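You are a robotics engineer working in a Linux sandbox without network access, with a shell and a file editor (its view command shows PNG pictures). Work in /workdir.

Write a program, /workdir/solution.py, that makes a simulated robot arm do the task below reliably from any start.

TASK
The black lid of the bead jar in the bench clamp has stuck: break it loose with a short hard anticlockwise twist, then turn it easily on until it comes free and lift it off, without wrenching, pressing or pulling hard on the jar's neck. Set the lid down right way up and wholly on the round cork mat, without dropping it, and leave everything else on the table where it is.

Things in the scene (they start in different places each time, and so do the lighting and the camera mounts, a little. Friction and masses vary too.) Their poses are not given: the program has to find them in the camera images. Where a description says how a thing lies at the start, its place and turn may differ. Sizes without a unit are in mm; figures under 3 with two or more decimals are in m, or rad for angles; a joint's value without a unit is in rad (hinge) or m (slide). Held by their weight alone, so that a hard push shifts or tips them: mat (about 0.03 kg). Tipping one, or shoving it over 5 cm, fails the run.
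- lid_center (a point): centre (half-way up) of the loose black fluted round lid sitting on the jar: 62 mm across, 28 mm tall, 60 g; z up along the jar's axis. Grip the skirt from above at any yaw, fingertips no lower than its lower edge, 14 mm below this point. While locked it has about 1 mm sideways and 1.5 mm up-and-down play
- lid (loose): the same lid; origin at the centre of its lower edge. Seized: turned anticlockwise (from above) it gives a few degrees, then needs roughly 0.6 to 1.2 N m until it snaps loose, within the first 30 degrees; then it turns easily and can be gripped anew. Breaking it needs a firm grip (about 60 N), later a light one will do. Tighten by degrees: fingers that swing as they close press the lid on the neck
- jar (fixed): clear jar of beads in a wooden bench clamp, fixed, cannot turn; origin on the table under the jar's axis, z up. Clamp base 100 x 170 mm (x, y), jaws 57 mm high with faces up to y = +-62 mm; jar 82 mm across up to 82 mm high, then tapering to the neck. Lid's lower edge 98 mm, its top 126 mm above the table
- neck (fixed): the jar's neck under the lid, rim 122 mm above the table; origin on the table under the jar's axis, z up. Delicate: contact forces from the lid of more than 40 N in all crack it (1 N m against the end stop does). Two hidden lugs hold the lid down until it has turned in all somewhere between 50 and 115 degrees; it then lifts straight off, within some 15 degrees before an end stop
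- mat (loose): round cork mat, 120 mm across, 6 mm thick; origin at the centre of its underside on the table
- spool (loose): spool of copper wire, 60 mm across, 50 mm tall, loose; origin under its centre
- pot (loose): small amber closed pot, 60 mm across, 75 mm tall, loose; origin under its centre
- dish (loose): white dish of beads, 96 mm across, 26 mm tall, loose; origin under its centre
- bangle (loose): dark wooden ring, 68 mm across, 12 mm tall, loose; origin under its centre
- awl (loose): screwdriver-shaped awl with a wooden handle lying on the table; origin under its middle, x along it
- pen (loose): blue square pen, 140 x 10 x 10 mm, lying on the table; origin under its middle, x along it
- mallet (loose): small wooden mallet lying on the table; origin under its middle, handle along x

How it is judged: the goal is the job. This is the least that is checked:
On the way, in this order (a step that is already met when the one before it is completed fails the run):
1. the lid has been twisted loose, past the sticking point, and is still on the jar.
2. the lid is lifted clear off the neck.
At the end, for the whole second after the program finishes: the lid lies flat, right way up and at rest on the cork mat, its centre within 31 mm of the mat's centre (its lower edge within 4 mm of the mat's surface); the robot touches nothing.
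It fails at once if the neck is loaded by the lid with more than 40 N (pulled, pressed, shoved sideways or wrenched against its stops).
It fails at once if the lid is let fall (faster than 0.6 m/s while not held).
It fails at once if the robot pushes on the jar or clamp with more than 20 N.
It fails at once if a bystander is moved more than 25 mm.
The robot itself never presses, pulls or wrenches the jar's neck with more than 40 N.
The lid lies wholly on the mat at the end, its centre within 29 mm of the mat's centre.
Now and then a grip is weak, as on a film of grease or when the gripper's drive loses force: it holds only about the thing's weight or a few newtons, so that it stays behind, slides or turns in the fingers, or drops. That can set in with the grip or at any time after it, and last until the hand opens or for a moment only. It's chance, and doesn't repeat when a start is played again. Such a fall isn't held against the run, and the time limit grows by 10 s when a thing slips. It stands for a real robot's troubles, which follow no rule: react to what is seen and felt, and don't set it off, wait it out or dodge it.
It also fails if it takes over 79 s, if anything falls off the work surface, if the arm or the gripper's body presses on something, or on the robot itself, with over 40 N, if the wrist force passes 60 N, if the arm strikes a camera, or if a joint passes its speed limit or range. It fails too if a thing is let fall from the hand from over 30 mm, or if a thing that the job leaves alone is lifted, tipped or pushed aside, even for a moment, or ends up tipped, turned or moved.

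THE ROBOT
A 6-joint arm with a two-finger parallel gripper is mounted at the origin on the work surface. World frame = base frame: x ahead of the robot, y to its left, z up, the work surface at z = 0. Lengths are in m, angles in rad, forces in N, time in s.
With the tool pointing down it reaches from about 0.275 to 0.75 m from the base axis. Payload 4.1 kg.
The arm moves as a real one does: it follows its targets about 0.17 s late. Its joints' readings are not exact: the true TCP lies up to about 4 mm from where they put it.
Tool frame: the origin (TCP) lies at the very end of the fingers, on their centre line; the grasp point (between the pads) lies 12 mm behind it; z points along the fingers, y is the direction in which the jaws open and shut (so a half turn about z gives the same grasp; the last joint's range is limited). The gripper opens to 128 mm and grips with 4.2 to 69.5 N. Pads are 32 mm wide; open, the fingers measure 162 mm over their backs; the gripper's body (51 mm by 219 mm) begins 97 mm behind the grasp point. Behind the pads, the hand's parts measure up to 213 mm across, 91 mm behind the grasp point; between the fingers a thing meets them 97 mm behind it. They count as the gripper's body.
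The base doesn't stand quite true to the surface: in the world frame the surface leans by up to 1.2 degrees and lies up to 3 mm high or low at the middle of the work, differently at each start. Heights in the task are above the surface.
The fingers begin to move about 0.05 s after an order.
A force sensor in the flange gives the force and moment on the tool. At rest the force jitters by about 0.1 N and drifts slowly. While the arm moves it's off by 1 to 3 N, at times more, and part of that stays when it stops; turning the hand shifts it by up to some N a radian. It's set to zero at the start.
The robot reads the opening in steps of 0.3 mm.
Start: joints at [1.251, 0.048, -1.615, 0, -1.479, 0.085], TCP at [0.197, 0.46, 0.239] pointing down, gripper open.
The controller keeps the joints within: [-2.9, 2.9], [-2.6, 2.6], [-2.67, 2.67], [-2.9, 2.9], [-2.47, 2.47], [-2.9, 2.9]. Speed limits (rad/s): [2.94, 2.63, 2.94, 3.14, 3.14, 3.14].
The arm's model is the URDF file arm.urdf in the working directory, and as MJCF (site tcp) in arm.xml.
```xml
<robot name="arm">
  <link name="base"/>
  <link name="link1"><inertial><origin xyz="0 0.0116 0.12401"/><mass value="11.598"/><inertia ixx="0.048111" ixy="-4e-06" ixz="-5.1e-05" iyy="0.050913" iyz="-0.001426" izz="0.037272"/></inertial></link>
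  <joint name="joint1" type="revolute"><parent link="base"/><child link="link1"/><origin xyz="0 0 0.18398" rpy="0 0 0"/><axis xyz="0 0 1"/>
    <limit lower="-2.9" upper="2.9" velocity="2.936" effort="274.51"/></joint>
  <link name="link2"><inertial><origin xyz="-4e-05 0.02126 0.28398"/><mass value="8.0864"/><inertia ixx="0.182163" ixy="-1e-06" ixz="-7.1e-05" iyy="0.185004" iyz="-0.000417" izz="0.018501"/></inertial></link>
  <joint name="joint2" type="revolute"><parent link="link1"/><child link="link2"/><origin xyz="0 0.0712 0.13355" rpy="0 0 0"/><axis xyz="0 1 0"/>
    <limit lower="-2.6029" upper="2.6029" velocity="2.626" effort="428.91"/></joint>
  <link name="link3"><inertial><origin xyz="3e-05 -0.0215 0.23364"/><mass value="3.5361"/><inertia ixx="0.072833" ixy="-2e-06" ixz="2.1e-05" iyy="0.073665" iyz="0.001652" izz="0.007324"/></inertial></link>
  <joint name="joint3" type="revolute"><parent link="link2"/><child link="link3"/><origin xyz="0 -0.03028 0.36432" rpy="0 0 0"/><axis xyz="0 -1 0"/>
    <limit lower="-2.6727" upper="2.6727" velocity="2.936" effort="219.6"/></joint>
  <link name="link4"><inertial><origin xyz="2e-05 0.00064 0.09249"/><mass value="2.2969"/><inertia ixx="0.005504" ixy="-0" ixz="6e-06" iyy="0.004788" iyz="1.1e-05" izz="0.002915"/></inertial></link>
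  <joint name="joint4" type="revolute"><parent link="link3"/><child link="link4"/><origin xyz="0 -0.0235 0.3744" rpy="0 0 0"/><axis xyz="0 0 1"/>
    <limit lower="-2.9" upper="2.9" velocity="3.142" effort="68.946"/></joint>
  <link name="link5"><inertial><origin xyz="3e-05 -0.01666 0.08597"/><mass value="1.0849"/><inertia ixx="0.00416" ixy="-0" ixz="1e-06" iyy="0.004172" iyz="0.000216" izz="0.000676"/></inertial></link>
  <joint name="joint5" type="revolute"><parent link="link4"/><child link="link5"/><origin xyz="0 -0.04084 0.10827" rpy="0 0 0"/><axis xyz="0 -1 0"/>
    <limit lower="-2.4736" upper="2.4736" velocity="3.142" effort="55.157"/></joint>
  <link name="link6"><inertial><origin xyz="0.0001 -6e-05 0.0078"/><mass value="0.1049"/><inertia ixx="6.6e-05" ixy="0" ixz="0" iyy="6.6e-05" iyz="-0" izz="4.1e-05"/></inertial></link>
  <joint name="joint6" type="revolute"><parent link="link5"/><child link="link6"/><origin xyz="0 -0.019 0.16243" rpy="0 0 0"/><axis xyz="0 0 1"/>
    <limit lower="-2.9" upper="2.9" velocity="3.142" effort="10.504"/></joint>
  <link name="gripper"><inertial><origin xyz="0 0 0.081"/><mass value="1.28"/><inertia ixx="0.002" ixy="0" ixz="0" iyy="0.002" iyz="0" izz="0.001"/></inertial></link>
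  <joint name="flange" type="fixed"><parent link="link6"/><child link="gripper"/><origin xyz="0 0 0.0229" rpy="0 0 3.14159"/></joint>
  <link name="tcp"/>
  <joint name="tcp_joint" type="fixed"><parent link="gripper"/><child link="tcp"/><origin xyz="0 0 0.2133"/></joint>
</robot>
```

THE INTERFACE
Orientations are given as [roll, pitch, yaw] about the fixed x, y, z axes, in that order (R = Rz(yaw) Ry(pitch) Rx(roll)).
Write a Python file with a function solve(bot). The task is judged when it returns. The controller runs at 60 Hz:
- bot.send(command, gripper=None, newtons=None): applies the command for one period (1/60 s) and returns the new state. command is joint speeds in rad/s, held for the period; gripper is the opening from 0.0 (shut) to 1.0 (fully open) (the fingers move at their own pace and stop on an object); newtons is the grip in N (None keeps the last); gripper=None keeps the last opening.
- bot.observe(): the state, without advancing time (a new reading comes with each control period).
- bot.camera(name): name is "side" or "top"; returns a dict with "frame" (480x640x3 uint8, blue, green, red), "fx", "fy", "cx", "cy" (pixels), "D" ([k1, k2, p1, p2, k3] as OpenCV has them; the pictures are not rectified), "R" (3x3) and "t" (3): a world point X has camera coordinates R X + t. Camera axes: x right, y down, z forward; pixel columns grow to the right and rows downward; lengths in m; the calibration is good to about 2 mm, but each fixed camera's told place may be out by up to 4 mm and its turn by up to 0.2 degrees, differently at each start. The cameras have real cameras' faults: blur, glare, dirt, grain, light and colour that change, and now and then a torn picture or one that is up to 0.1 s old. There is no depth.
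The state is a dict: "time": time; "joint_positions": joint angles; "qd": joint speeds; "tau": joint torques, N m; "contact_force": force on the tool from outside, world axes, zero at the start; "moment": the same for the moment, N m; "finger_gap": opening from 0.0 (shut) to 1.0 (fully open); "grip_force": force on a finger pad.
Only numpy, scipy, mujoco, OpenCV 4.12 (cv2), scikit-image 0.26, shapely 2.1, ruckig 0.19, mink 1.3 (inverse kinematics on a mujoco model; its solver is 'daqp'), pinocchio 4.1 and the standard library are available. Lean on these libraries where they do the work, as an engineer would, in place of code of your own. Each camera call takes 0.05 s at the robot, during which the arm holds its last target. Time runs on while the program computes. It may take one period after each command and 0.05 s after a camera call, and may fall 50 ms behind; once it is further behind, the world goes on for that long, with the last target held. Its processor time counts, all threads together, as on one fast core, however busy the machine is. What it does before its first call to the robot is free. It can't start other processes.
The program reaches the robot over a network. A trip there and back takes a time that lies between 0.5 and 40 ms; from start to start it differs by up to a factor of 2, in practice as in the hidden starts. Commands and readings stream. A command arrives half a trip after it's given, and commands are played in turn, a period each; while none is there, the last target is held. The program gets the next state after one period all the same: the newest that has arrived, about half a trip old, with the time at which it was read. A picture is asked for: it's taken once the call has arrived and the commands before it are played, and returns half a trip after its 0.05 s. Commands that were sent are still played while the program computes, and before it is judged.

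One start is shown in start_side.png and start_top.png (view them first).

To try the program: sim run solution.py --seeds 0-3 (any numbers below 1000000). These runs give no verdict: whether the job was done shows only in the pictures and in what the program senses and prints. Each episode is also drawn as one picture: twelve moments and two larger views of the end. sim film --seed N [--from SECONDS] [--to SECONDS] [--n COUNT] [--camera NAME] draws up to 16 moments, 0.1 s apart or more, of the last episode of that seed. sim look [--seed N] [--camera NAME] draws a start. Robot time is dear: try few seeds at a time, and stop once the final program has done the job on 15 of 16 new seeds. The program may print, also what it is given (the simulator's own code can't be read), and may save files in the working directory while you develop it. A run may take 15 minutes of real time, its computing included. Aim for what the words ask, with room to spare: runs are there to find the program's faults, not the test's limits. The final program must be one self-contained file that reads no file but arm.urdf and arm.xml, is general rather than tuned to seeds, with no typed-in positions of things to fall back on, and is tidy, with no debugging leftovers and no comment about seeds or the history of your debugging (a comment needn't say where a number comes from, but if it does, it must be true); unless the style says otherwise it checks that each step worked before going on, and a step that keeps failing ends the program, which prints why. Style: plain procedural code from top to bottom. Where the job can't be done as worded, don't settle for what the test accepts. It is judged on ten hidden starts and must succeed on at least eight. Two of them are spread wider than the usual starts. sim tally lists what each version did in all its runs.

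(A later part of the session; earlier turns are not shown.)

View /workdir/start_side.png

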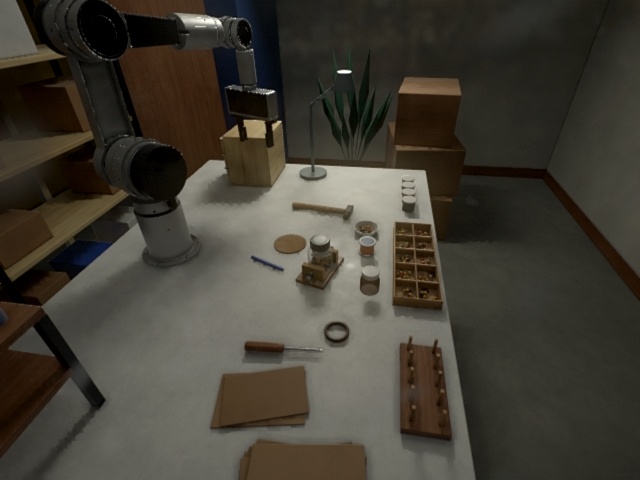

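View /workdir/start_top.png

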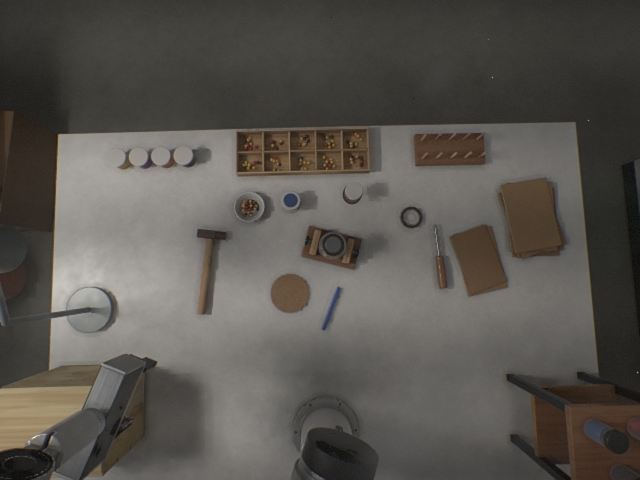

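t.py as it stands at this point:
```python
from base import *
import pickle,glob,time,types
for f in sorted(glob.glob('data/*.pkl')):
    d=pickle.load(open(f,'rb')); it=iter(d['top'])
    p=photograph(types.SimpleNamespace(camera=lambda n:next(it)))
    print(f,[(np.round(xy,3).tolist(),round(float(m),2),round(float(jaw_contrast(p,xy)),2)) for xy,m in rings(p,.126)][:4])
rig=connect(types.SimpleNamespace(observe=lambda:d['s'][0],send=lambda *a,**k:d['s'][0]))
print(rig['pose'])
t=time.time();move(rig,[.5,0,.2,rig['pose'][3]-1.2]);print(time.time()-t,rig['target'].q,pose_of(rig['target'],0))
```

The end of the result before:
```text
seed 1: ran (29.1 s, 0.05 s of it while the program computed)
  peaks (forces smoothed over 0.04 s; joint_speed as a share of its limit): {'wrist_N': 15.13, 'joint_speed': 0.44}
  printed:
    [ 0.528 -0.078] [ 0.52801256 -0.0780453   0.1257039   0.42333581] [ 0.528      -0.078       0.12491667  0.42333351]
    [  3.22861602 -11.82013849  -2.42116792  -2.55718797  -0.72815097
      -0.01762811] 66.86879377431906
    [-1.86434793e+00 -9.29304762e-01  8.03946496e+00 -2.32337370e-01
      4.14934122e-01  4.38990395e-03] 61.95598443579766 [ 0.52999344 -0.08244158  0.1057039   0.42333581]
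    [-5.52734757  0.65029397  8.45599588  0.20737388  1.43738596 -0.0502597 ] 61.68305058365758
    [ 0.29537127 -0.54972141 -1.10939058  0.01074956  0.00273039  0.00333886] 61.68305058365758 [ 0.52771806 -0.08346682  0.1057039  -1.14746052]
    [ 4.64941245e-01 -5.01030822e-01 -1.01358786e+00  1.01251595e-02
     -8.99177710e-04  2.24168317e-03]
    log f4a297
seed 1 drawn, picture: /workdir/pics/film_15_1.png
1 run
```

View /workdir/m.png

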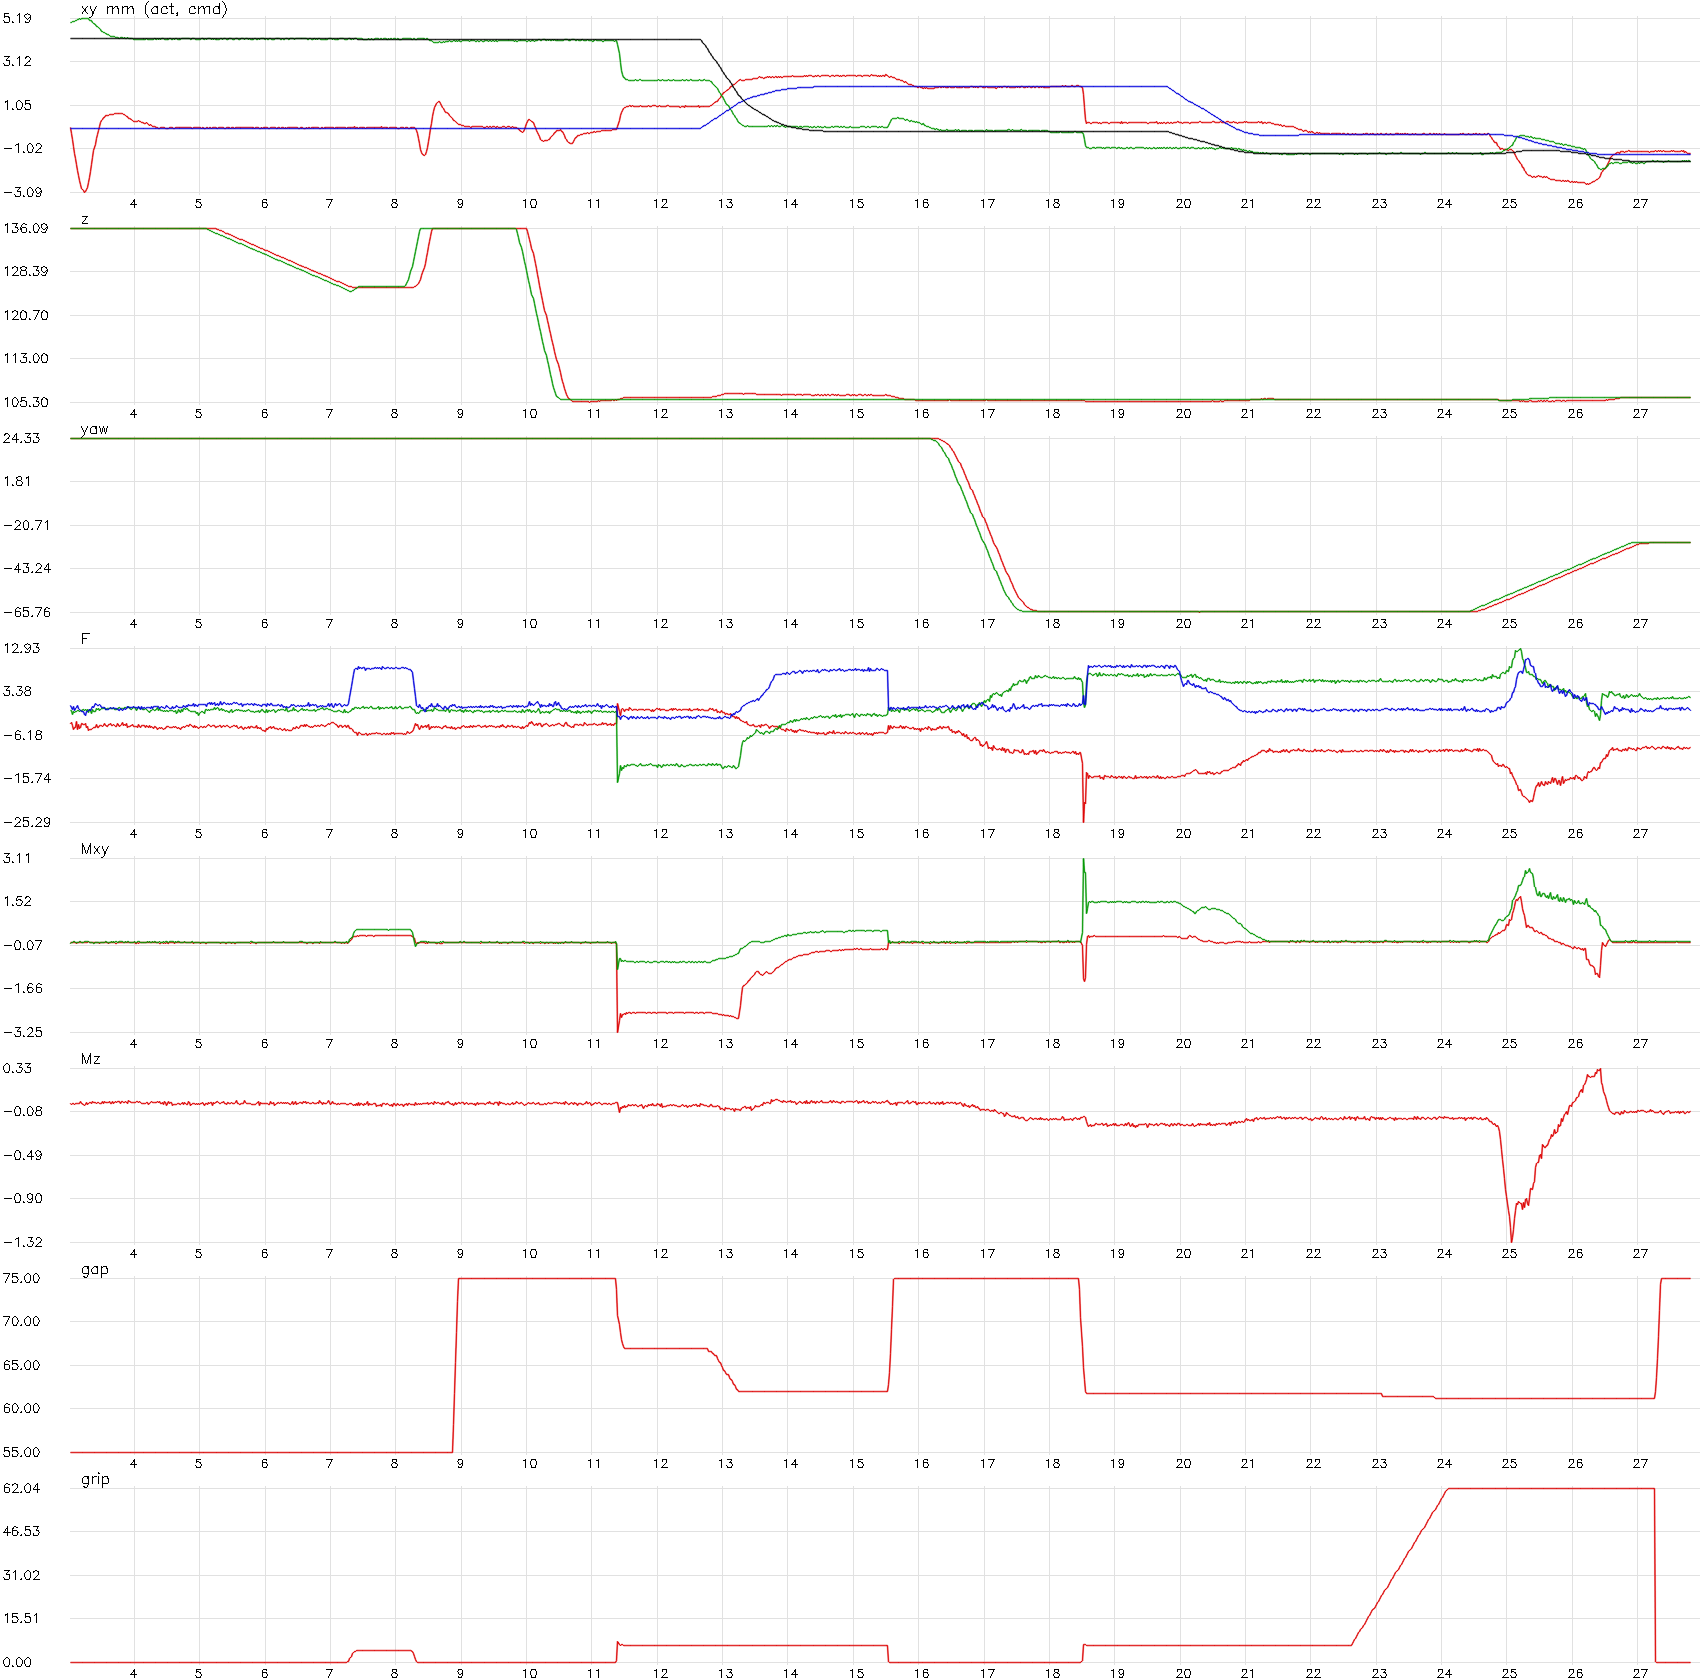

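```bash
cd /workdir; cat > e2.py <<'E'
def raw(rig): 
    s=rig['state']; return np.array([-s['moment'][1]/.22,s['moment'][0]/.22,s['contact_force'][2],s['moment'][2]])
def tare(rig):
    hold(rig,.3); v=[]
    for _ in range(12): step(rig,rig['pose']); v.append(raw(rig))
    rig['zero']=np.mean(v,0)
def load(rig): return raw(rig)-rig['zero']
def comply(rig,turn=0,pull=0,gap=None,newtons=None):
    f=load(rig)[:3]+[0,0,pull]
    step(rig,rig['pose']+np.r_[np.clip(f*[.0005,.0005,.00015],-.008,.008),turn]*DT,gap,newtons)
def grip(rig):
    tare(rig); g=rig['state']['finger_gap']*.128; calm=0
    for i in range(300):
        g=max(g-.04*DT,0.04)
        comply(rig,gap=g,newtons=5)
        calm=calm+1 if g<.055 and np.linalg.norm(load(rig)[:3])<1.5 else 0
        if calm>10: break
    print('grip',i,rig['pose'],rig['state']['finger_gap']*128)
def solve(bot):
    rig=connect(bot); p=photograph(bot)
    xy=max(rings(p,.126),key=lambda c:c[1]*jaw_contrast(p,c[0]))[0]
    b=np.arctan2(xy[1],xy[0])
    move(rig,[*xy,.22,b+.57],gap=0.0)
    move(rig,[*xy,.142,b+.57])
    tare(rig)
    while load(rig)[2]<2.5 and rig['pose'][2]>.11:
        step(rig,rig['pose']+[0,0,-.006*DT,0])
    rig['actual'].update(rig['state']['joint_positions']); a=pose_of(rig['actual'],0)
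    print(xy,a,rig['pose'])
    move(rig,a+[0,0,.008,0]); hold(rig,.7,gap=.1)
    move(rig,a+[0,0,-.022,0],speed=.05)
    grip(rig)
    hold(rig,.3,gap=.095)
    move(rig,rig['pose']-[0,0,0,np.pi/2])
    grip(rig)
    for n in np.linspace(6,62,50): comply(rig,newtons=n)
    for i in range(105): comply(rig,turn=.33)
    for n in np.linspace(62,10,30): comply(rig,newtons=n)
    for i in range(90): comply(rig,pull=5)
    m0=load(rig)[3]
    for i in range(330):
        comply(rig,turn=.33,pull=5)
        m0+=(load(rig)[3]-m0)*.02
        if i>30 and load(rig)[3]-m0<-.15: break
    move(rig,rig['pose']-[0,0,0,.17])
    for i in range(120):
        rig['pose'][2]+=(.005 if i<60 else .03)*DT
        comply(rig)
        if load(rig)[2]<-10: break
    hold(rig,.5)
E
cat base.py e2.py wrap.py > dev.py; sim run dev.py --seeds 2-3; python plot.py 86f5d0 4 40; python plot.py e80f1b 4 40 m2.png
```

View /workdir/m.png

View /workdir/m2.png

```text
seed 2: ran (27.72 s)
  peaks (forces smoothed over 0.04 s; joint_speed as a share of its limit): {'wrist_N': 12.47, 'joint_speed': 0.44}
  printed:
    [0.474 0.216] [0.47455456 0.2162538  0.12674388 0.99765272] [0.474      0.216      0.1253     0.99758078]
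    grip 165 [0.46907042 0.21954689 0.10450554 0.99765272] 62.228918287937745
    grip 162 [ 0.46563194  0.21485126  0.1047891  -0.57314361] 62.228918287937745
    log 86f5d0
seed 3: ran (27.83 s, 0.05 s of it while the program computed)
  peaks (forces smoothed over 0.04 s; joint_speed as a share of its limit): {'wrist_N': 11.21, 'joint_speed': 0.44}
  printed:
    [0.546 0.058] [0.54602701 0.05793569 0.12188976 0.67586205] [0.546      0.058      0.1209     0.67583023]
    grip 127 [0.54468197 0.06042942 0.09981212 0.67586205] 61.95598443579766
    grip 69 [ 0.5446189   0.06041793  0.09983081 -0.89493427] 61.95598443579766
    log e80f1b
seed 2 drawn, picture: /workdir/pics/film_17_2.png
seed 3 drawn, picture: /workdir/pics/film_17_3.png
2 run
```

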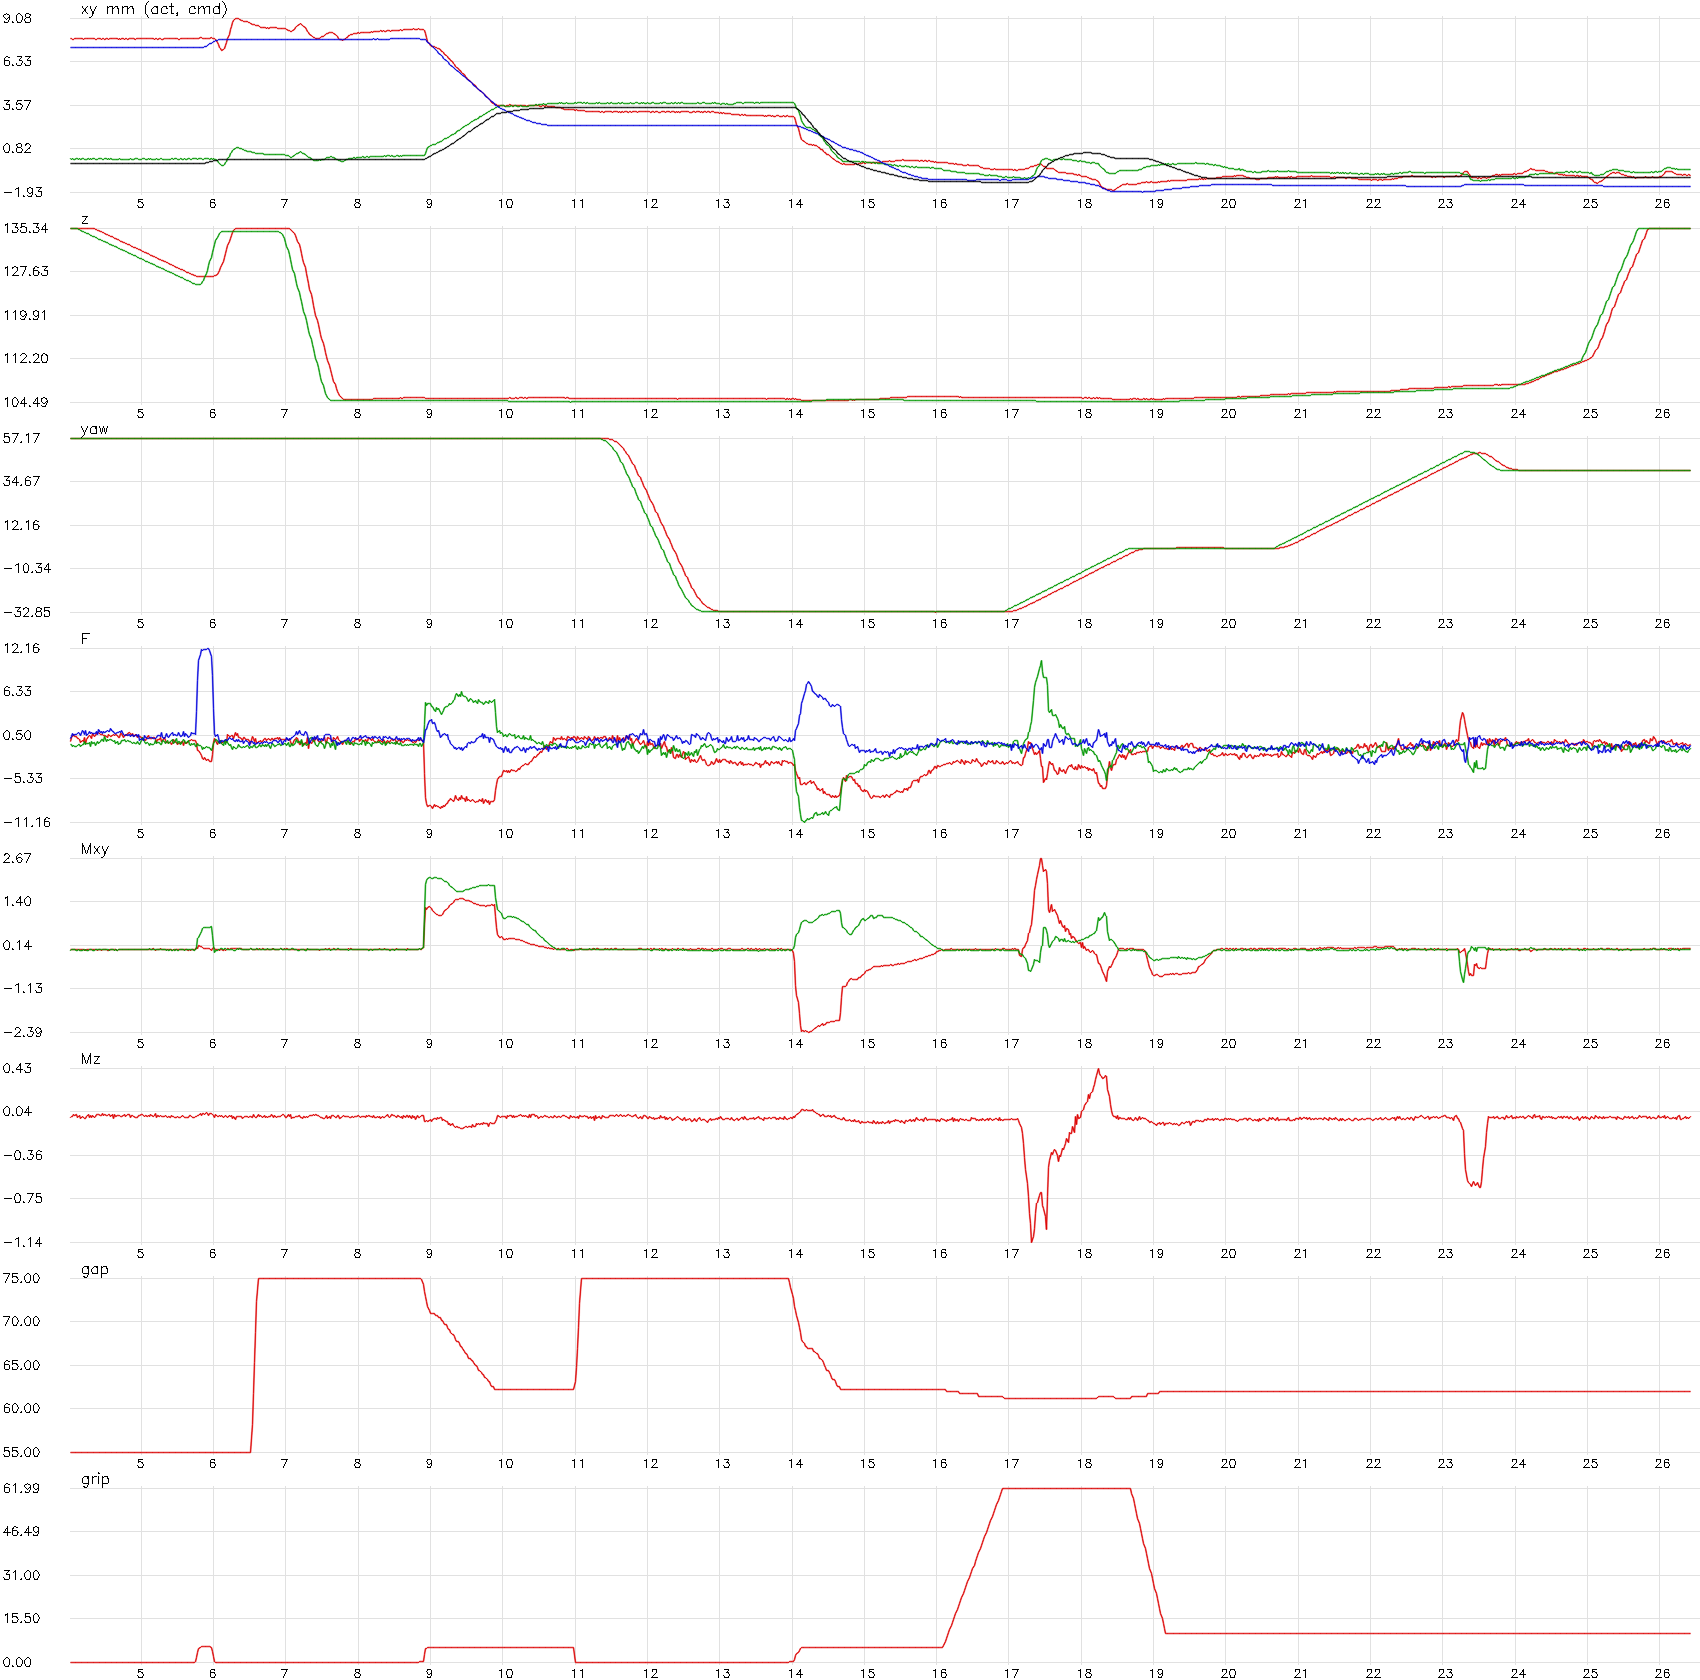

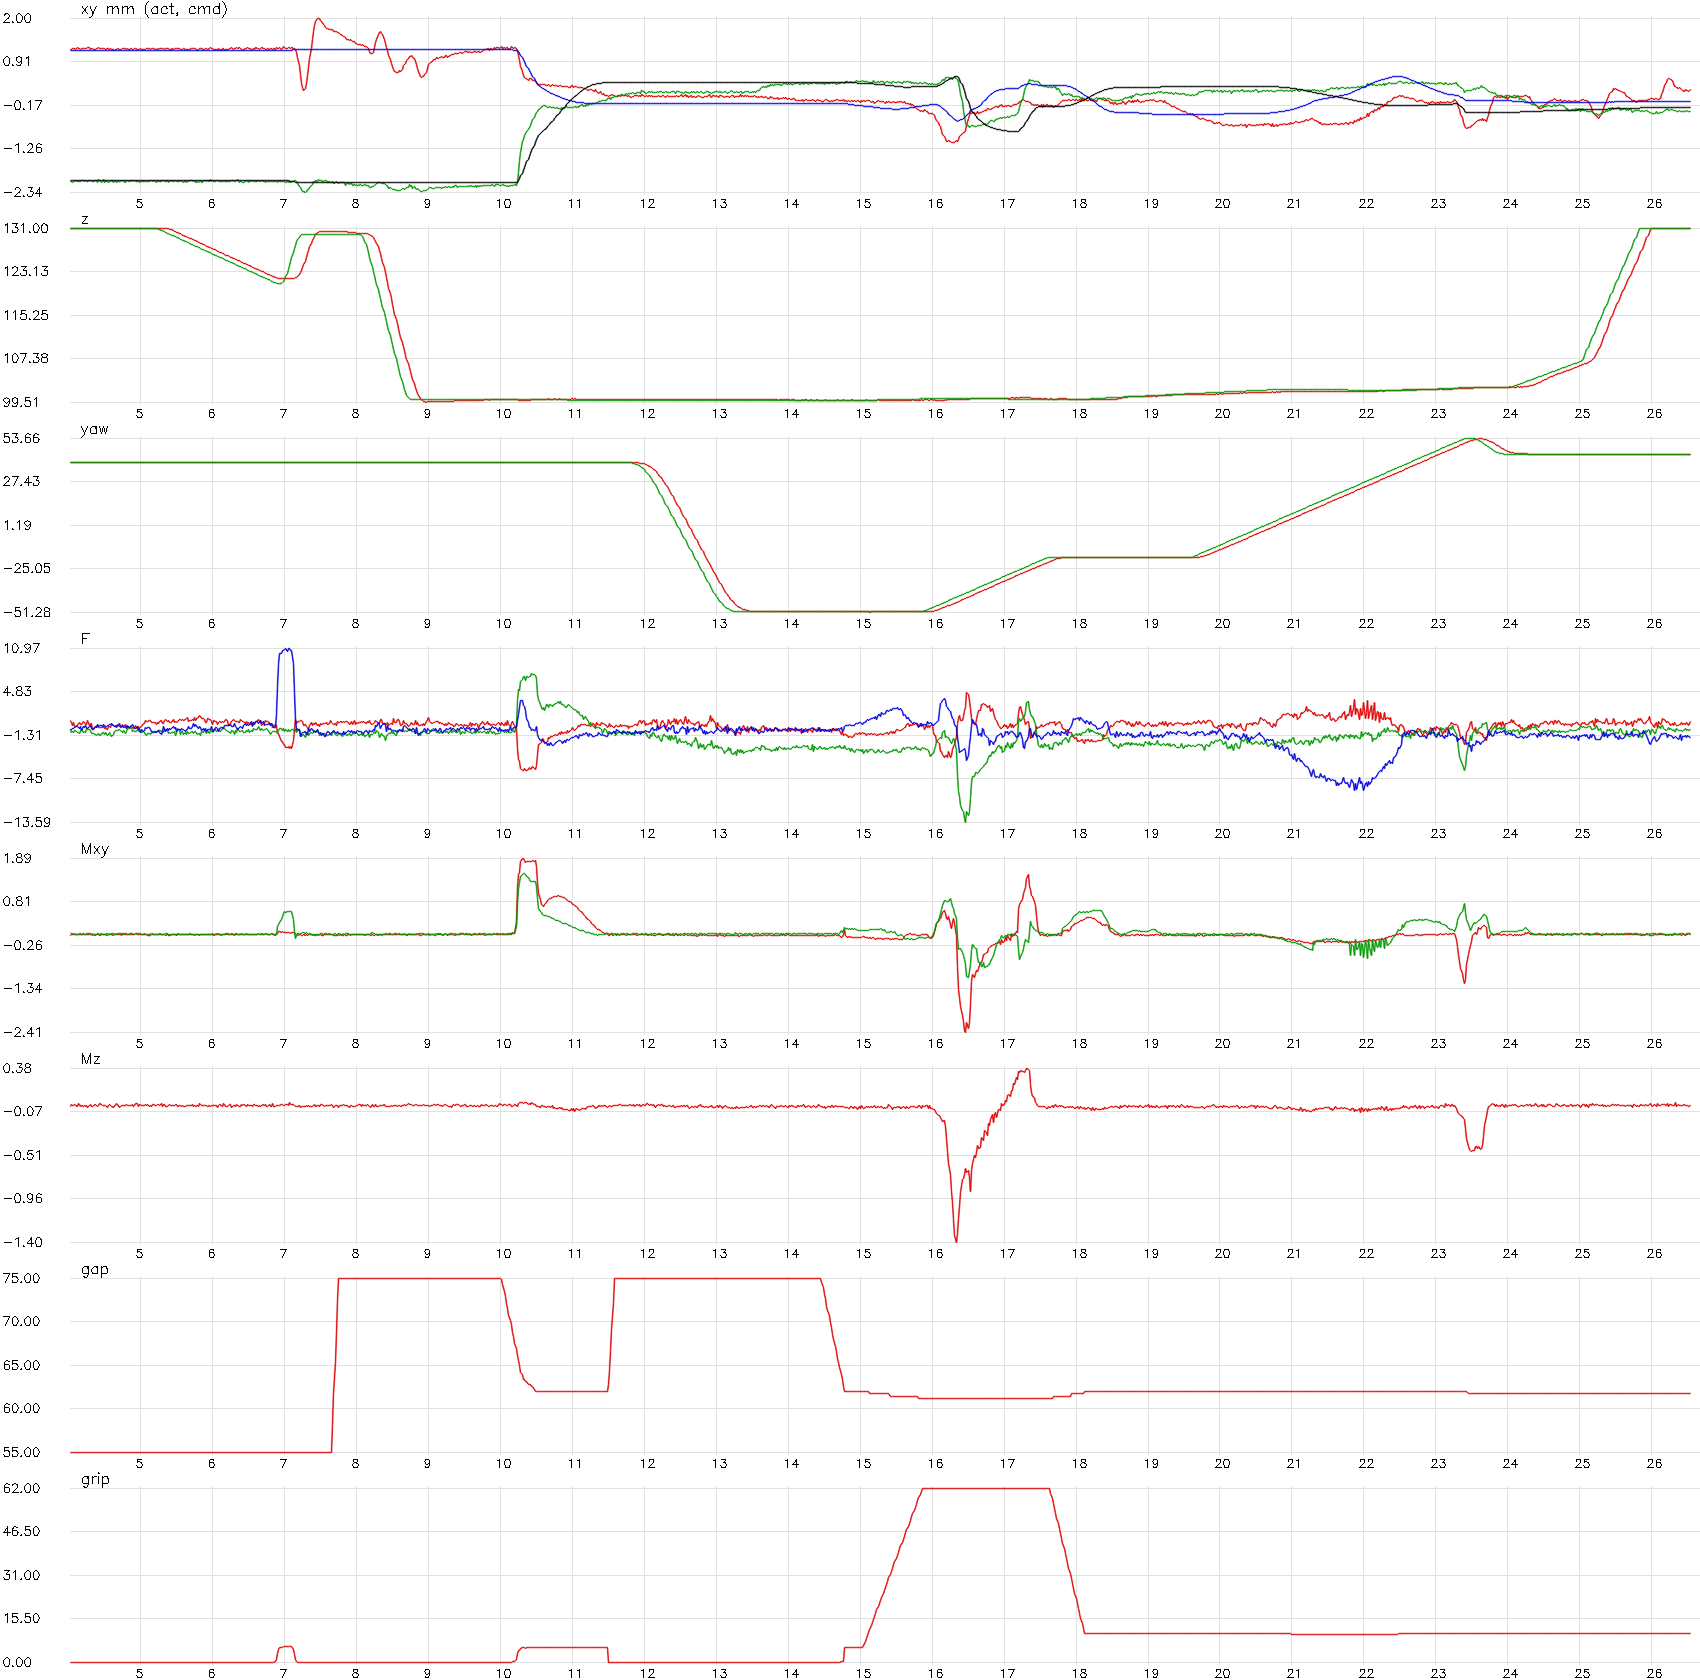

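```bash
cd /workdir; cat > solution.py <<'E'
"""Break the bead jar's stuck lid loose, turn it free and set it on the cork mat.

The top camera gives the jar and the mat to about a centimetre; the lid's height and axis are
then found by touch. Whenever the lid is held on the jar, the hand yields to the forces it feels.
A pose is [x, y, z, yaw] of the TCP with the tool pointing down. Units: m, rad, N, s.
"""
import cv2
import mink
import mujoco
import numpy as np
import ruckig
from skimage.feature import peak_local_max

# Robot
DT = 1 / 60
FULL_OPENING = 0.128
SENSOR_LEVER = 0.22             # from the force sensor down to the pads
BODY_HALF_LENGTH = 0.11
UP = np.array([0.0, 0.0, 1.0, 0.0])
ANTICLOCKWISE = np.array([0.0, 0.0, 0.0, 1.0])

# Things
LID_WIDTH = 0.062
LID_HEIGHT = 0.028
LID_TOP = 0.126
JAW_HEIGHT = 0.057
MAT_HEIGHT = 0.006

# Handling
TRAVEL_HEIGHT = 0.22
HEIGHT_DOUBT = 0.017            # covers the table's lean and the arm's own error
GRIP_DEPTH = 0.022              # fingertips below the lid's top
OPEN_GAP = 0.098
RELEASE_GAP = 0.082
SQUEEZE_GAP = 0.040
FEELING_GRIP, LIGHT_GRIP, CARRYING_GRIP, FIRM_GRIP = 4.5, 8.0, 20.0, 62.0
YIELD_RATE = np.array([0.0005, 0.0005, 0.00025])    # m/s for each N felt
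TWIST_ANGLE = np.radians(34)
TURN_LIMIT = np.radians(140)
TURN_SPEED = 0.28
PULL = 5.5                      # keeps the lid against its lugs while it is turned
FREE_RISE = 0.005               # well beyond the locked lid's play
LIFT = 0.048

# Vision
PIXEL = 0.002
GRID_X, GRID_Y = np.meshgrid(np.arange(0.16, 0.84, PIXEL), np.arange(-0.54, 0.54, PIXEL), indexing="ij")
SPOKES = np.linspace(0, 2 * np.pi, 24, endpoint=False)
COS, SIN = np.cos(SPOKES)[:, None], np.sin(SPOKES)[:, None]


# ---------------------------------------------------------------- seeing

def photograph(bot):
    """Calibration, log brightness and log red/blue ratio of the median of several top views."""
    shots = [bot.camera("top") for _ in range(5)]
    log = np.log(np.median([shot["frame"] for shot in shots], axis=0).astype(np.float32) + 8)
    warmth = cv2.GaussianBlur(log[..., 2] - log[..., 0], (0, 0), 0.8)
    return dict(shots[0], light=log.mean(axis=2), warmth=warmth)


def sample(photo, channel, x, y, z):
    """The channel's values at the world points given by 2-D arrays x, y and one height z."""
    points = np.stack([x, y, np.full_like(x, z)], axis=-1).reshape(-1, 3)
    matrix = np.array([[photo["fx"], 0, photo["cx"]], [0, photo["fy"], photo["cy"]], [0, 0, 1]])
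    turn = cv2.Rodrigues(np.array(photo["R"]))[0]
    pixels = cv2.projectPoints(points, turn, np.array(photo["t"]), matrix, np.array(photo["D"]))[0]
    return cv2.remap(photo[channel], np.float32(pixels).reshape(*x.shape, 2), None,
                     cv2.INTER_LINEAR, borderMode=cv2.BORDER_REPLICATE)


def on_circle(photo, channel, xy, radius, z):
    return sample(photo, channel, xy[0] + radius * COS, xy[1] + radius * SIN, z).ravel()


def find_rings(photo, z):
    """(xy, match) of everything that looks like the lid's top, a disc in a dark rim, at height z."""
    offsets = np.arange(-17, 18) * PIXEL
    radius = np.hypot(*np.meshgrid(offsets, offsets))
    template = np.float32(np.interp(radius, [0.020, 0.025, 0.029, 0.034], [1, 0, 0, 1]))
    plan = sample(photo, "light", GRID_X, GRID_Y, z)
    match = cv2.matchTemplate(plan, template, cv2.TM_CCOEFF_NORMED, mask=np.float32(radius < 0.033))
    match = np.pad(np.nan_to_num(match, posinf=0, neginf=0), 17)
    peaks = peak_local_max(match, min_distance=10, threshold_abs=0.4, num_peaks=20)
    return [(np.array([GRID_X[i, j], GRID_Y[i, j]]), match[i, j]) for i, j in peaks]


def jaw_contrast(photo, xy):
    """How clearly a grey centre lies between two wooden jaws."""
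    along = np.linspace(-0.025, 0.025, 9)
    jaws = sample(photo, "warmth", xy[0] + 0.054 * COS - along * SIN, xy[1] + 0.054 * SIN + along * COS,
                  JAW_HEIGHT).mean(axis=1)
    return jaws.reshape(2, -1).min(axis=0).max() - on_circle(photo, "warmth", xy, 0.01, LID_TOP).mean()


def find_jar(photo):
    scored = [(match ** 2 * min(jaw_contrast(photo, xy), 0.2), xy) for xy, match in find_rings(photo, LID_TOP)]
    score, xy = max(scored, key=lambda pair: pair[0], default=(0, None))
    return xy if score > 0.025 else None


def find_mat(photo):
    """Centre of the disc that is warmer in colour than its surroundings nearly all the way round."""
    plan = sample(photo, "warmth", GRID_X, GRID_Y, MAT_HEIGHT)

    def shifted(radius, angle):
        shift = np.float32([[1, 0, -radius * np.sin(angle) / PIXEL], [0, 1, -radius * np.cos(angle) / PIXEL]])
        return cv2.warpAffine(plan, shift, plan.shape[::-1], borderMode=cv2.BORDER_REPLICATE)

    contrasts = [shifted(0.053, angle) - shifted(0.067, angle) for angle in SPOKES]
    score = cv2.GaussianBlur(np.sort(contrasts, axis=0)[3:12].mean(axis=0), (0, 0), 1.0)
    best = np.unravel_index(score.argmax(), score.shape)
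    return np.array([GRID_X[best], GRID_Y[best]]) if score[best] > 0.08 else None


def survey(bot):
    for _ in range(4):
        photo = photograph(bot)
        jar, mat = find_jar(photo), find_mat(photo)
        if jar is not None and mat is not None:
            return {"photo": photo, "jar": jar, "mat": mat}
    raise RuntimeError("cannot see the " + ("jar" if jar is None else "mat"))


def darkening(scene, photo, xy, z):
    """How much darker a lid-sized rim at xy has become since the start, overall light aside."""
    change = on_circle(scene["photo"], "light", xy, 0.027, z) - on_circle(photo, "light", xy, 0.027, z)
    return np.median(change) - np.median(scene["photo"]["light"] - photo["light"])


def find_loose_lid(bot, scene):
    """Where the lid is after it has left the hand: xy and the height of its top."""
    for _ in range(3):
        photo = photograph(bot)
        z = LID_HEIGHT + MAT_HEIGHT / 2
        scored = [(match ** 2 * darkening(scene, photo, xy, z), xy) for xy, match in find_rings(photo, z)]
        score, xy = max(scored, key=lambda pair: pair[0], default=(0, None))
        if score > 0.1:
            return xy, z
        for xy, match in find_rings(photo, LID_TOP):
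            if np.linalg.norm(xy - scene["jar"]) < 0.02 and match > 0.6:
                return xy, LID_TOP + LID_HEIGHT
    raise RuntimeError("cannot see the lid lying flat anywhere")


def clear_yaw(scene, xy, present):
    """A yaw for working low at xy that keeps the hand off the jar and the fingers off other things."""
    along, across = np.meshgrid(np.r_[-0.07:-0.034:0.005, 0.035:0.071:0.005], np.linspace(-0.02, 0.02, 9))
    surface = np.median(on_circle(scene["photo"], "light", xy, 0.05, 0.02))
    to_jar = scene["jar"] - xy

    def cost(yaw):
        jaws = np.array([np.sin(yaw), -np.cos(yaw)])
        under_fingers = sample(scene["photo"], "light", xy[0] + along * jaws[0] - across * jaws[1],
                               xy[1] + along * jaws[1] + across * jaws[0], 0.02)
        room = np.linalg.norm(to_jar - jaws * np.clip(to_jar @ jaws, -BODY_HALF_LENGTH, BODY_HALF_LENGTH))
        return np.abs(under_fingers - surface).mean() + 30 * max(0, 0.12 - room) + 0.03 * abs(yaw - present)

    return min(np.arctan2(xy[1], xy[0]) + np.linspace(-2.0, 2.0, 25), key=cost)


# ---------------------------------------------------------------- moving and feeling

def pose_of(configuration):
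    frame = configuration.get_transform_frame_to_world("tcp", "site")
    return np.append(frame.translation(), frame.rotation().compute_yaw_radians())


def connect(bot):
    model = mujoco.MjModel.from_xml_path("arm.xml")
    rig = {"bot": bot, "target": mink.Configuration(model), "measured": mink.Configuration(model),
           "task": mink.FrameTask("tcp", "site", position_cost=1.0, orientation_cost=1.0),
           "state": bot.observe(), "zero": np.zeros(4), "smooth": np.zeros(4)}
    rig["target"].update(np.array(rig["state"]["joint_positions"]))
    rig["pose"] = pose_of(rig["target"])
    rig["home"] = rig["pose"].copy()
    return rig


def step(rig, pose, gap=None, newtons=None):
    """Command the pose for one control period and take the new readings."""
    rig["pose"] = np.array(pose)
    down = mink.SO3.from_rpy_radians(np.pi, 0, pose[3])
    rig["task"].set_target(mink.SE3.from_rotation_and_translation(down, rig["pose"][:3]))
    speeds = mink.solve_ik(rig["target"], [rig["task"]], DT, "daqp", damping=1e-9)
    speeds /= max(1, np.abs(speeds).max() / 2.0)
    rig["target"].integrate_inplace(speeds, DT)
    state = rig["bot"].send(speeds, gripper=None if gap is None else gap / FULL_OPENING, newtons=newtons)
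    rig["state"] = state
    # Sideways forces are taken from the moments, which hardly shift when the hand turns.
    moment = state["moment"]
    reading = [-moment[1] / SENSOR_LEVER, moment[0] / SENSOR_LEVER, state["contact_force"][2], moment[2]]
    rig["smooth"] += 0.5 * (reading - rig["smooth"])


def load(rig):
    """Force on the fingers along x, y, z and moment about z, since the last tare."""
    return rig["smooth"] - rig["zero"]


def finger_gap(rig):
    return rig["state"]["finger_gap"] * FULL_OPENING


def holds_lid(rig):
    return abs(finger_gap(rig) - LID_WIDTH) < 0.005


def measured_height(rig):
    rig["measured"].update(np.array(rig["state"]["joint_positions"]))
    return pose_of(rig["measured"])[2]


def wait(rig, seconds, gap=None, newtons=None):
    """Stand still; returns the readings taken meanwhile."""
    readings = []
    for _ in range(round(seconds / DT)):
        step(rig, rig["pose"], gap, newtons)
        readings.append(rig["smooth"].copy())
    return readings


def tare(rig):
    wait(rig, 0.3)
    rig["zero"] = np.mean(wait(rig, 0.2), axis=0)


def at_height(rig, z):
    return np.array([rig["pose"][0], rig["pose"][1], z, rig["pose"][3]])


def move(rig, goal, speed=0.35, stop=None):
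    """Go straight to the goal. Returns False if stop(rig) ended the move early."""
    request = ruckig.InputParameter(4)
    request.current_position, request.target_position = list(rig["pose"]), list(goal)
    request.max_velocity = [speed] * 3 + [1.5]
    request.max_acceleration = [0.8] * 3 + [4.0]
    request.max_jerk = [5.0] * 3 + [25.0]
    request.synchronization = ruckig.Synchronization.Phase
    path = ruckig.Trajectory(4)
    ruckig.Ruckig(4).calculate(request, path)
    for t in np.arange(DT, path.duration + DT, DT):
        step(rig, path.at_time(min(t, path.duration))[0])
        if stop is not None and stop(rig):
            return False
    return True


def bumped(rig):
    return np.linalg.norm(load(rig)[:3]) > 8


def lower(rig, z, speed):
    """Go down through what should be free air; a bump sends the hand back up and ends the job."""
    start = rig["pose"]
    if not move(rig, at_height(rig, z), speed, stop=bumped):
        step(rig, at_height(rig, measured_height(rig)))
        move(rig, start)
        raise RuntimeError("something is in the way below the hand")


def feel_down(rig, reach, speed):
    """Creep down by at most reach. Returns the TCP's height at the first touch, or None."""
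    tare(rig)
    floor = rig["pose"][2] - reach
    while rig["pose"][2] > floor:
        step(rig, rig["pose"] - UP * speed * DT)
        if load(rig)[2] > 2.5:
            wait(rig, 0.1)
            if load(rig)[2] > 4:
                z = measured_height(rig)
                step(rig, at_height(rig, z))
                return z
    return None


def comply(rig, turn=0.0, pull=0.0, rise=None, gap=None, newtons=None):
    """One period of yielding to the load. Vertically: keep up the pull, or rise at a set speed."""
    velocity = np.clip(YIELD_RATE * (load(rig)[:3] + [0, 0, pull]), -0.008, 0.008)
    if rise is not None:
        velocity[2] = rise
    step(rig, rig["pose"] + np.append(velocity, turn) * DT, gap, newtons)


def change_grip(rig, old, new, seconds):
    for newtons in np.linspace(old, new, round(seconds / DT)):
        comply(rig, newtons=newtons)


def grip_gently(rig):
    """Close slowly, letting the lid push the hand to its middle. True if the lid is held."""
    tare(rig)
    gap, calm = finger_gap(rig), 0
    for _ in range(round(6 / DT)):
        gap = max(gap - 0.045 * DT, SQUEEZE_GAP)
        comply(rig, gap=gap, newtons=FEELING_GRIP)
        settled = gap < LID_WIDTH - 0.012 and np.linalg.norm(load(rig)[:3]) < 2
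        calm = calm + 1 if settled else 0
        if calm > 10:
            break
    return holds_lid(rig)


def straddle_lid(rig, xy, top, yaw):
    """Feel for the lid's top with shut fingers, then lower them open beside its skirt."""
    step(rig, rig["pose"], gap=0.0, newtons=LIGHT_GRIP)
    move(rig, [*xy, TRAVEL_HEIGHT, yaw])
    tare(rig)
    lower(rig, top + HEIGHT_DOUBT, 0.15)
    touched = feel_down(rig, 2 * HEIGHT_DOUBT + (LID_HEIGHT if top > LID_TOP else 0), 0.0055)
    if touched is None:
        move(rig, at_height(rig, TRAVEL_HEIGHT))
        raise RuntimeError("the lid's top is not where it was seen; it may lie upside down")
    move(rig, at_height(rig, touched + 0.008))
    wait(rig, 0.15)
    wait(rig, 0.6, gap=OPEN_GAP)
    lower(rig, touched - GRIP_DEPTH, 0.04)


# ---------------------------------------------------------------- opening the jar

def find_seat(rig, jar):
    """The pose to twist from. This grip centres the hand one way; the next, across it, does the other."""
    straddle_lid(rig, jar, LID_TOP, np.arctan2(jar[1], jar[0]) + 0.5)
    if not grip_gently(rig):
        raise RuntimeError("the fingers do not close on the lid")
    return rig["pose"] - ANTICLOCKWISE * np.pi / 2


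def grip_anew(rig, seat):
    wait(rig, 0.45, gap=OPEN_GAP)
    move(rig, [seat[0], seat[1], rig["pose"][2], seat[3]])
    if rig["pose"][2] > seat[2] + 0.001:
        tare(rig)
        lower(rig, seat[2], 0.04)
    return grip_gently(rig)


def twist_loose(rig):
    """One short, firm twist. True if the lid resisted and then sprang forwards."""
    change_grip(rig, FEELING_GRIP, FIRM_GRIP, 0.9)
    end = rig["pose"][3] + TWIST_ANGLE
    resistance = spring = 0.0
    while rig["pose"][3] < end and np.linalg.norm(load(rig)[:3]) < 25 and resistance < 2.2:
        comply(rig, turn=TURN_SPEED)
        resistance = max(resistance, -load(rig)[3])
        if resistance > 0.4:
            spring = max(spring, load(rig)[3])
    change_grip(rig, FIRM_GRIP, LIGHT_GRIP, 0.6)
    return spring > 0.13


def rises_freely(rig, seat):
    """Raise the lid slowly until the lugs hold it back (False) or it is past them (True)."""
    while rig["pose"][2] < seat[2] + FREE_RISE:
        if -load(rig)[2] > 0.7 * PULL:
            return False
        comply(rig, rise=0.0025, newtons=LIGHT_GRIP)
    return True


def turn_until_free(rig, seat):
    """Turn under a light pull until the pull is gone. Returns "free", "blocked" or "slipping"."""
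    while not rises_freely(rig, seat):
        slack = 0
        while slack < 4 and rig["pose"][2] < seat[2] + FREE_RISE:
            if rig["pose"][3] > seat[3] + TURN_LIMIT:
                return "slipping"
            if -load(rig)[3] > 0.17:
                for _ in range(round(0.3 / DT)):
                    comply(rig, turn=-0.55)
                return "free" if rises_freely(rig, seat) else "blocked"
            comply(rig, turn=TURN_SPEED, pull=PULL)
            rig["zero"][3] += 0.01 * load(rig)[3]       # the moment's offset drifts as the hand turns
            slack = slack + 1 if -load(rig)[2] < 0.35 * PULL else 0
    return "free"


def lift(rig, z):
    """Lift straight up to z, yielding sideways. True if the lid came along."""
    while rig["pose"][2] < z:
        if -load(rig)[2] > 7:
            return False
        comply(rig, rise=0.035, newtons=LIGHT_GRIP)
    wait(rig, 0.2, newtons=CARRYING_GRIP)
    return holds_lid(rig)


def open_jar(rig, seat):
    """Ends with the lid above the jar (True), or with the lid found gone from it (False)."""
    seized, snapped = True, False
    for _ in range(6):
        if not grip_anew(rig, seat):
            return False
        if seized:
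            seized, snapped = False, twist_loose(rig)
            if not snapped:
                print("The twist gave no snap; gripping anew.")
                continue
        outcome = turn_until_free(rig, seat)
        if outcome == "free" and lift(rig, seat[2] + LIFT):
            return True
        print(f"The lid stayed on the jar (it felt {outcome}); gripping anew.")
        # A hard twist would crack the neck at the end stop, so it is only for a lid that never snapped.
        seized = outcome == "blocked" and not snapped
    wait(rig, 0.5, gap=OPEN_GAP)
    move(rig, at_height(rig, TRAVEL_HEIGHT))
    raise RuntimeError("the lid will not come off")


# ---------------------------------------------------------------- putting the lid on the mat

def set_down(rig, scene):
    """Carry the lid over the mat and let go once the mat bears it."""
    yaw = clear_yaw(scene, scene["mat"], rig["pose"][3])
    move(rig, [*(scene["mat"] + scene["shift"]), rig["pose"][2], yaw])
    rig["zero"] = rig["smooth"].copy()
    hover = scene["table"] + MAT_HEIGHT + LID_HEIGHT + 0.003
    move(rig, at_height(rig, hover), 0.15, stop=lambda rig: bumped(rig) or not holds_lid(rig))
    if not holds_lid(rig):
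        print("The lid slipped from the fingers.")
        return
    if bumped(rig):
        move(rig, at_height(rig, measured_height(rig) + 0.005))
    if feel_down(rig, rig["pose"][2] - scene["table"] + HEIGHT_DOUBT, 0.008) is None:
        raise RuntimeError("felt no mat under the lid")
    wait(rig, 0.2)
    wait(rig, 0.5, gap=RELEASE_GAP)


def pick_up(rig, scene, xy, top):
    """Take the loose lid from wherever it lies and raise it to carrying height."""
    straddle_lid(rig, xy + scene["shift"], scene["table"] + top, clear_yaw(scene, xy, np.arctan2(xy[1], xy[0])))
    return grip_gently(rig) and lift(rig, rig["pose"][2] + 0.03) and \
        move(rig, at_height(rig, max(rig["pose"][2], scene["carrying height"])))


def stand_clear(rig):
    """Withdraw the empty hand from the camera's view of the table."""
    wait(rig, 0.1, gap=max(RELEASE_GAP, finger_gap(rig)))
    move(rig, at_height(rig, rig["home"][2]))
    move(rig, rig["home"], 0.45)
    wait(rig, 0.2)


def do_job(bot):
    rig = connect(bot)
    scene = survey(bot)
    seat = find_seat(rig, scene["jar"])
    scene["table"] = seat[2] + GRIP_DEPTH - LID_TOP
    scene["carrying height"] = seat[2] + LIFT
    in_hand = open_jar(rig, seat)
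    scene["shift"] = rig["pose"][:2] - scene["jar"]     # from where things are seen to where they are felt
    for retries_left in range(3, -1, -1):
        if in_hand:
            set_down(rig, scene)
        stand_clear(rig)
        xy, top = find_loose_lid(bot, scene)
        off_centre = np.linalg.norm(xy - scene["mat"])
        if off_centre < 0.02:
            print(f"Done: the lid lies {off_centre * 1000:.0f} mm from the mat's centre.")
            return
        if retries_left:
            print("The lid is not on the mat; picking it up again.")
            in_hand = pick_up(rig, scene, xy, top)
    raise RuntimeError("the lid keeps ending up off the mat")


def solve(bot):
    try:
        do_job(bot)
    except RuntimeError as reason:
        print("Stopped:", reason)
E
cat > t.py <<'E'
from solution import *
import pickle,glob,time,types
for f in sorted(glob.glob('data/*.pkl')):
    d=pickle.load(open(f,'rb')); it=iter(d['top'])
    t=time.process_time(); s=survey(types.SimpleNamespace(camera=lambda n:next(it)))
    t1=time.process_time(); y=clear_yaw(s,s['mat'],0.5)
    print(f,s['jar'],s['mat'],round(y,2),'%.2f %.3f'%(t1-t,time.process_time()-t1))
E
python t.py; cat > run.sh <<'E'
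cat solution.py wrap.py > dev.py; sim run dev.py --seeds $1 | grep -v -e drawn -e printed: | sed 's/peaks (.*limit)://'
E
bash run.sh 4-6
```

```text
data/129051.pkl [0.614 0.014] [ 0.46 -0.11] 0.43 0.32 0.003
data/1dad36.pkl [ 0.562 -0.182] [0.552 0.116] 0.54 0.25 0.003
data/328a08.pkl [ 0.444 -0.122] [0.63  0.194] 0.47 0.25 0.003
data/408ef5.pkl [ 0.562 -0.022] [0.55  0.184] 0.66 0.23 0.003
data/4b10a0.pkl [0.54  0.078] [ 0.44  -0.188] 0.6 0.25 0.003
data/52cf51.pkl [ 0.508 -0.04 ] [0.542 0.164] 0.46 0.25 0.003
data/5b6335.pkl [0.476 0.2  ] [ 0.594 -0.22 ] 0.48 0.23 0.003
data/86f5d0.pkl [0.474 0.216] [ 0.494 -0.006] 0.49 0.24 0.003
data/88fa87.pkl [0.474 0.188] [ 0.606 -0.164] 0.4 0.25 0.003
data/a0aebe.pkl [ 0.572 -0.268] [0.56 0.22] 0.71 0.23 0.003
data/c10f99.pkl [0.574 0.144] [ 0.596 -0.066] 0.56 0.26 0.003
data/d5e366.pkl [0.556 0.198] [ 0.474 -0.192] 0.45 0.23 0.003
data/e80f1b.pkl [0.546 0.058] [ 0.438 -0.128] 0.55 0.25 0.003
data/f4a297.pkl [ 0.528 -0.078] [0.576 0.126] 0.72 0.24 0.003
seed 4: ran (38.67 s, 0.52 s of it while the program computed)
   {'wrist_N': 12.53, 'joint_speed': 0.48}
    Done: the lid lies 2 mm from the mat's centre.
    log a0aebe
seed 5: ran (38.3 s, 0.44 s of it while the program computed)
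   {'wrist_N': 16.85, 'joint_speed': 0.48}
    Done: the lid lies 3 mm from the mat's centre.
    log 1dad36
seed 6: ran (45.75 s, 0.57 s of it while the program computed)
   {'wrist_N': 16.45, 'joint_speed': 0.48}
    The lid stayed on the jar (it felt blocked); gripping anew.
    Done: the lid lies 2 mm from the mat's centre.
    log d5e366
3 run
```

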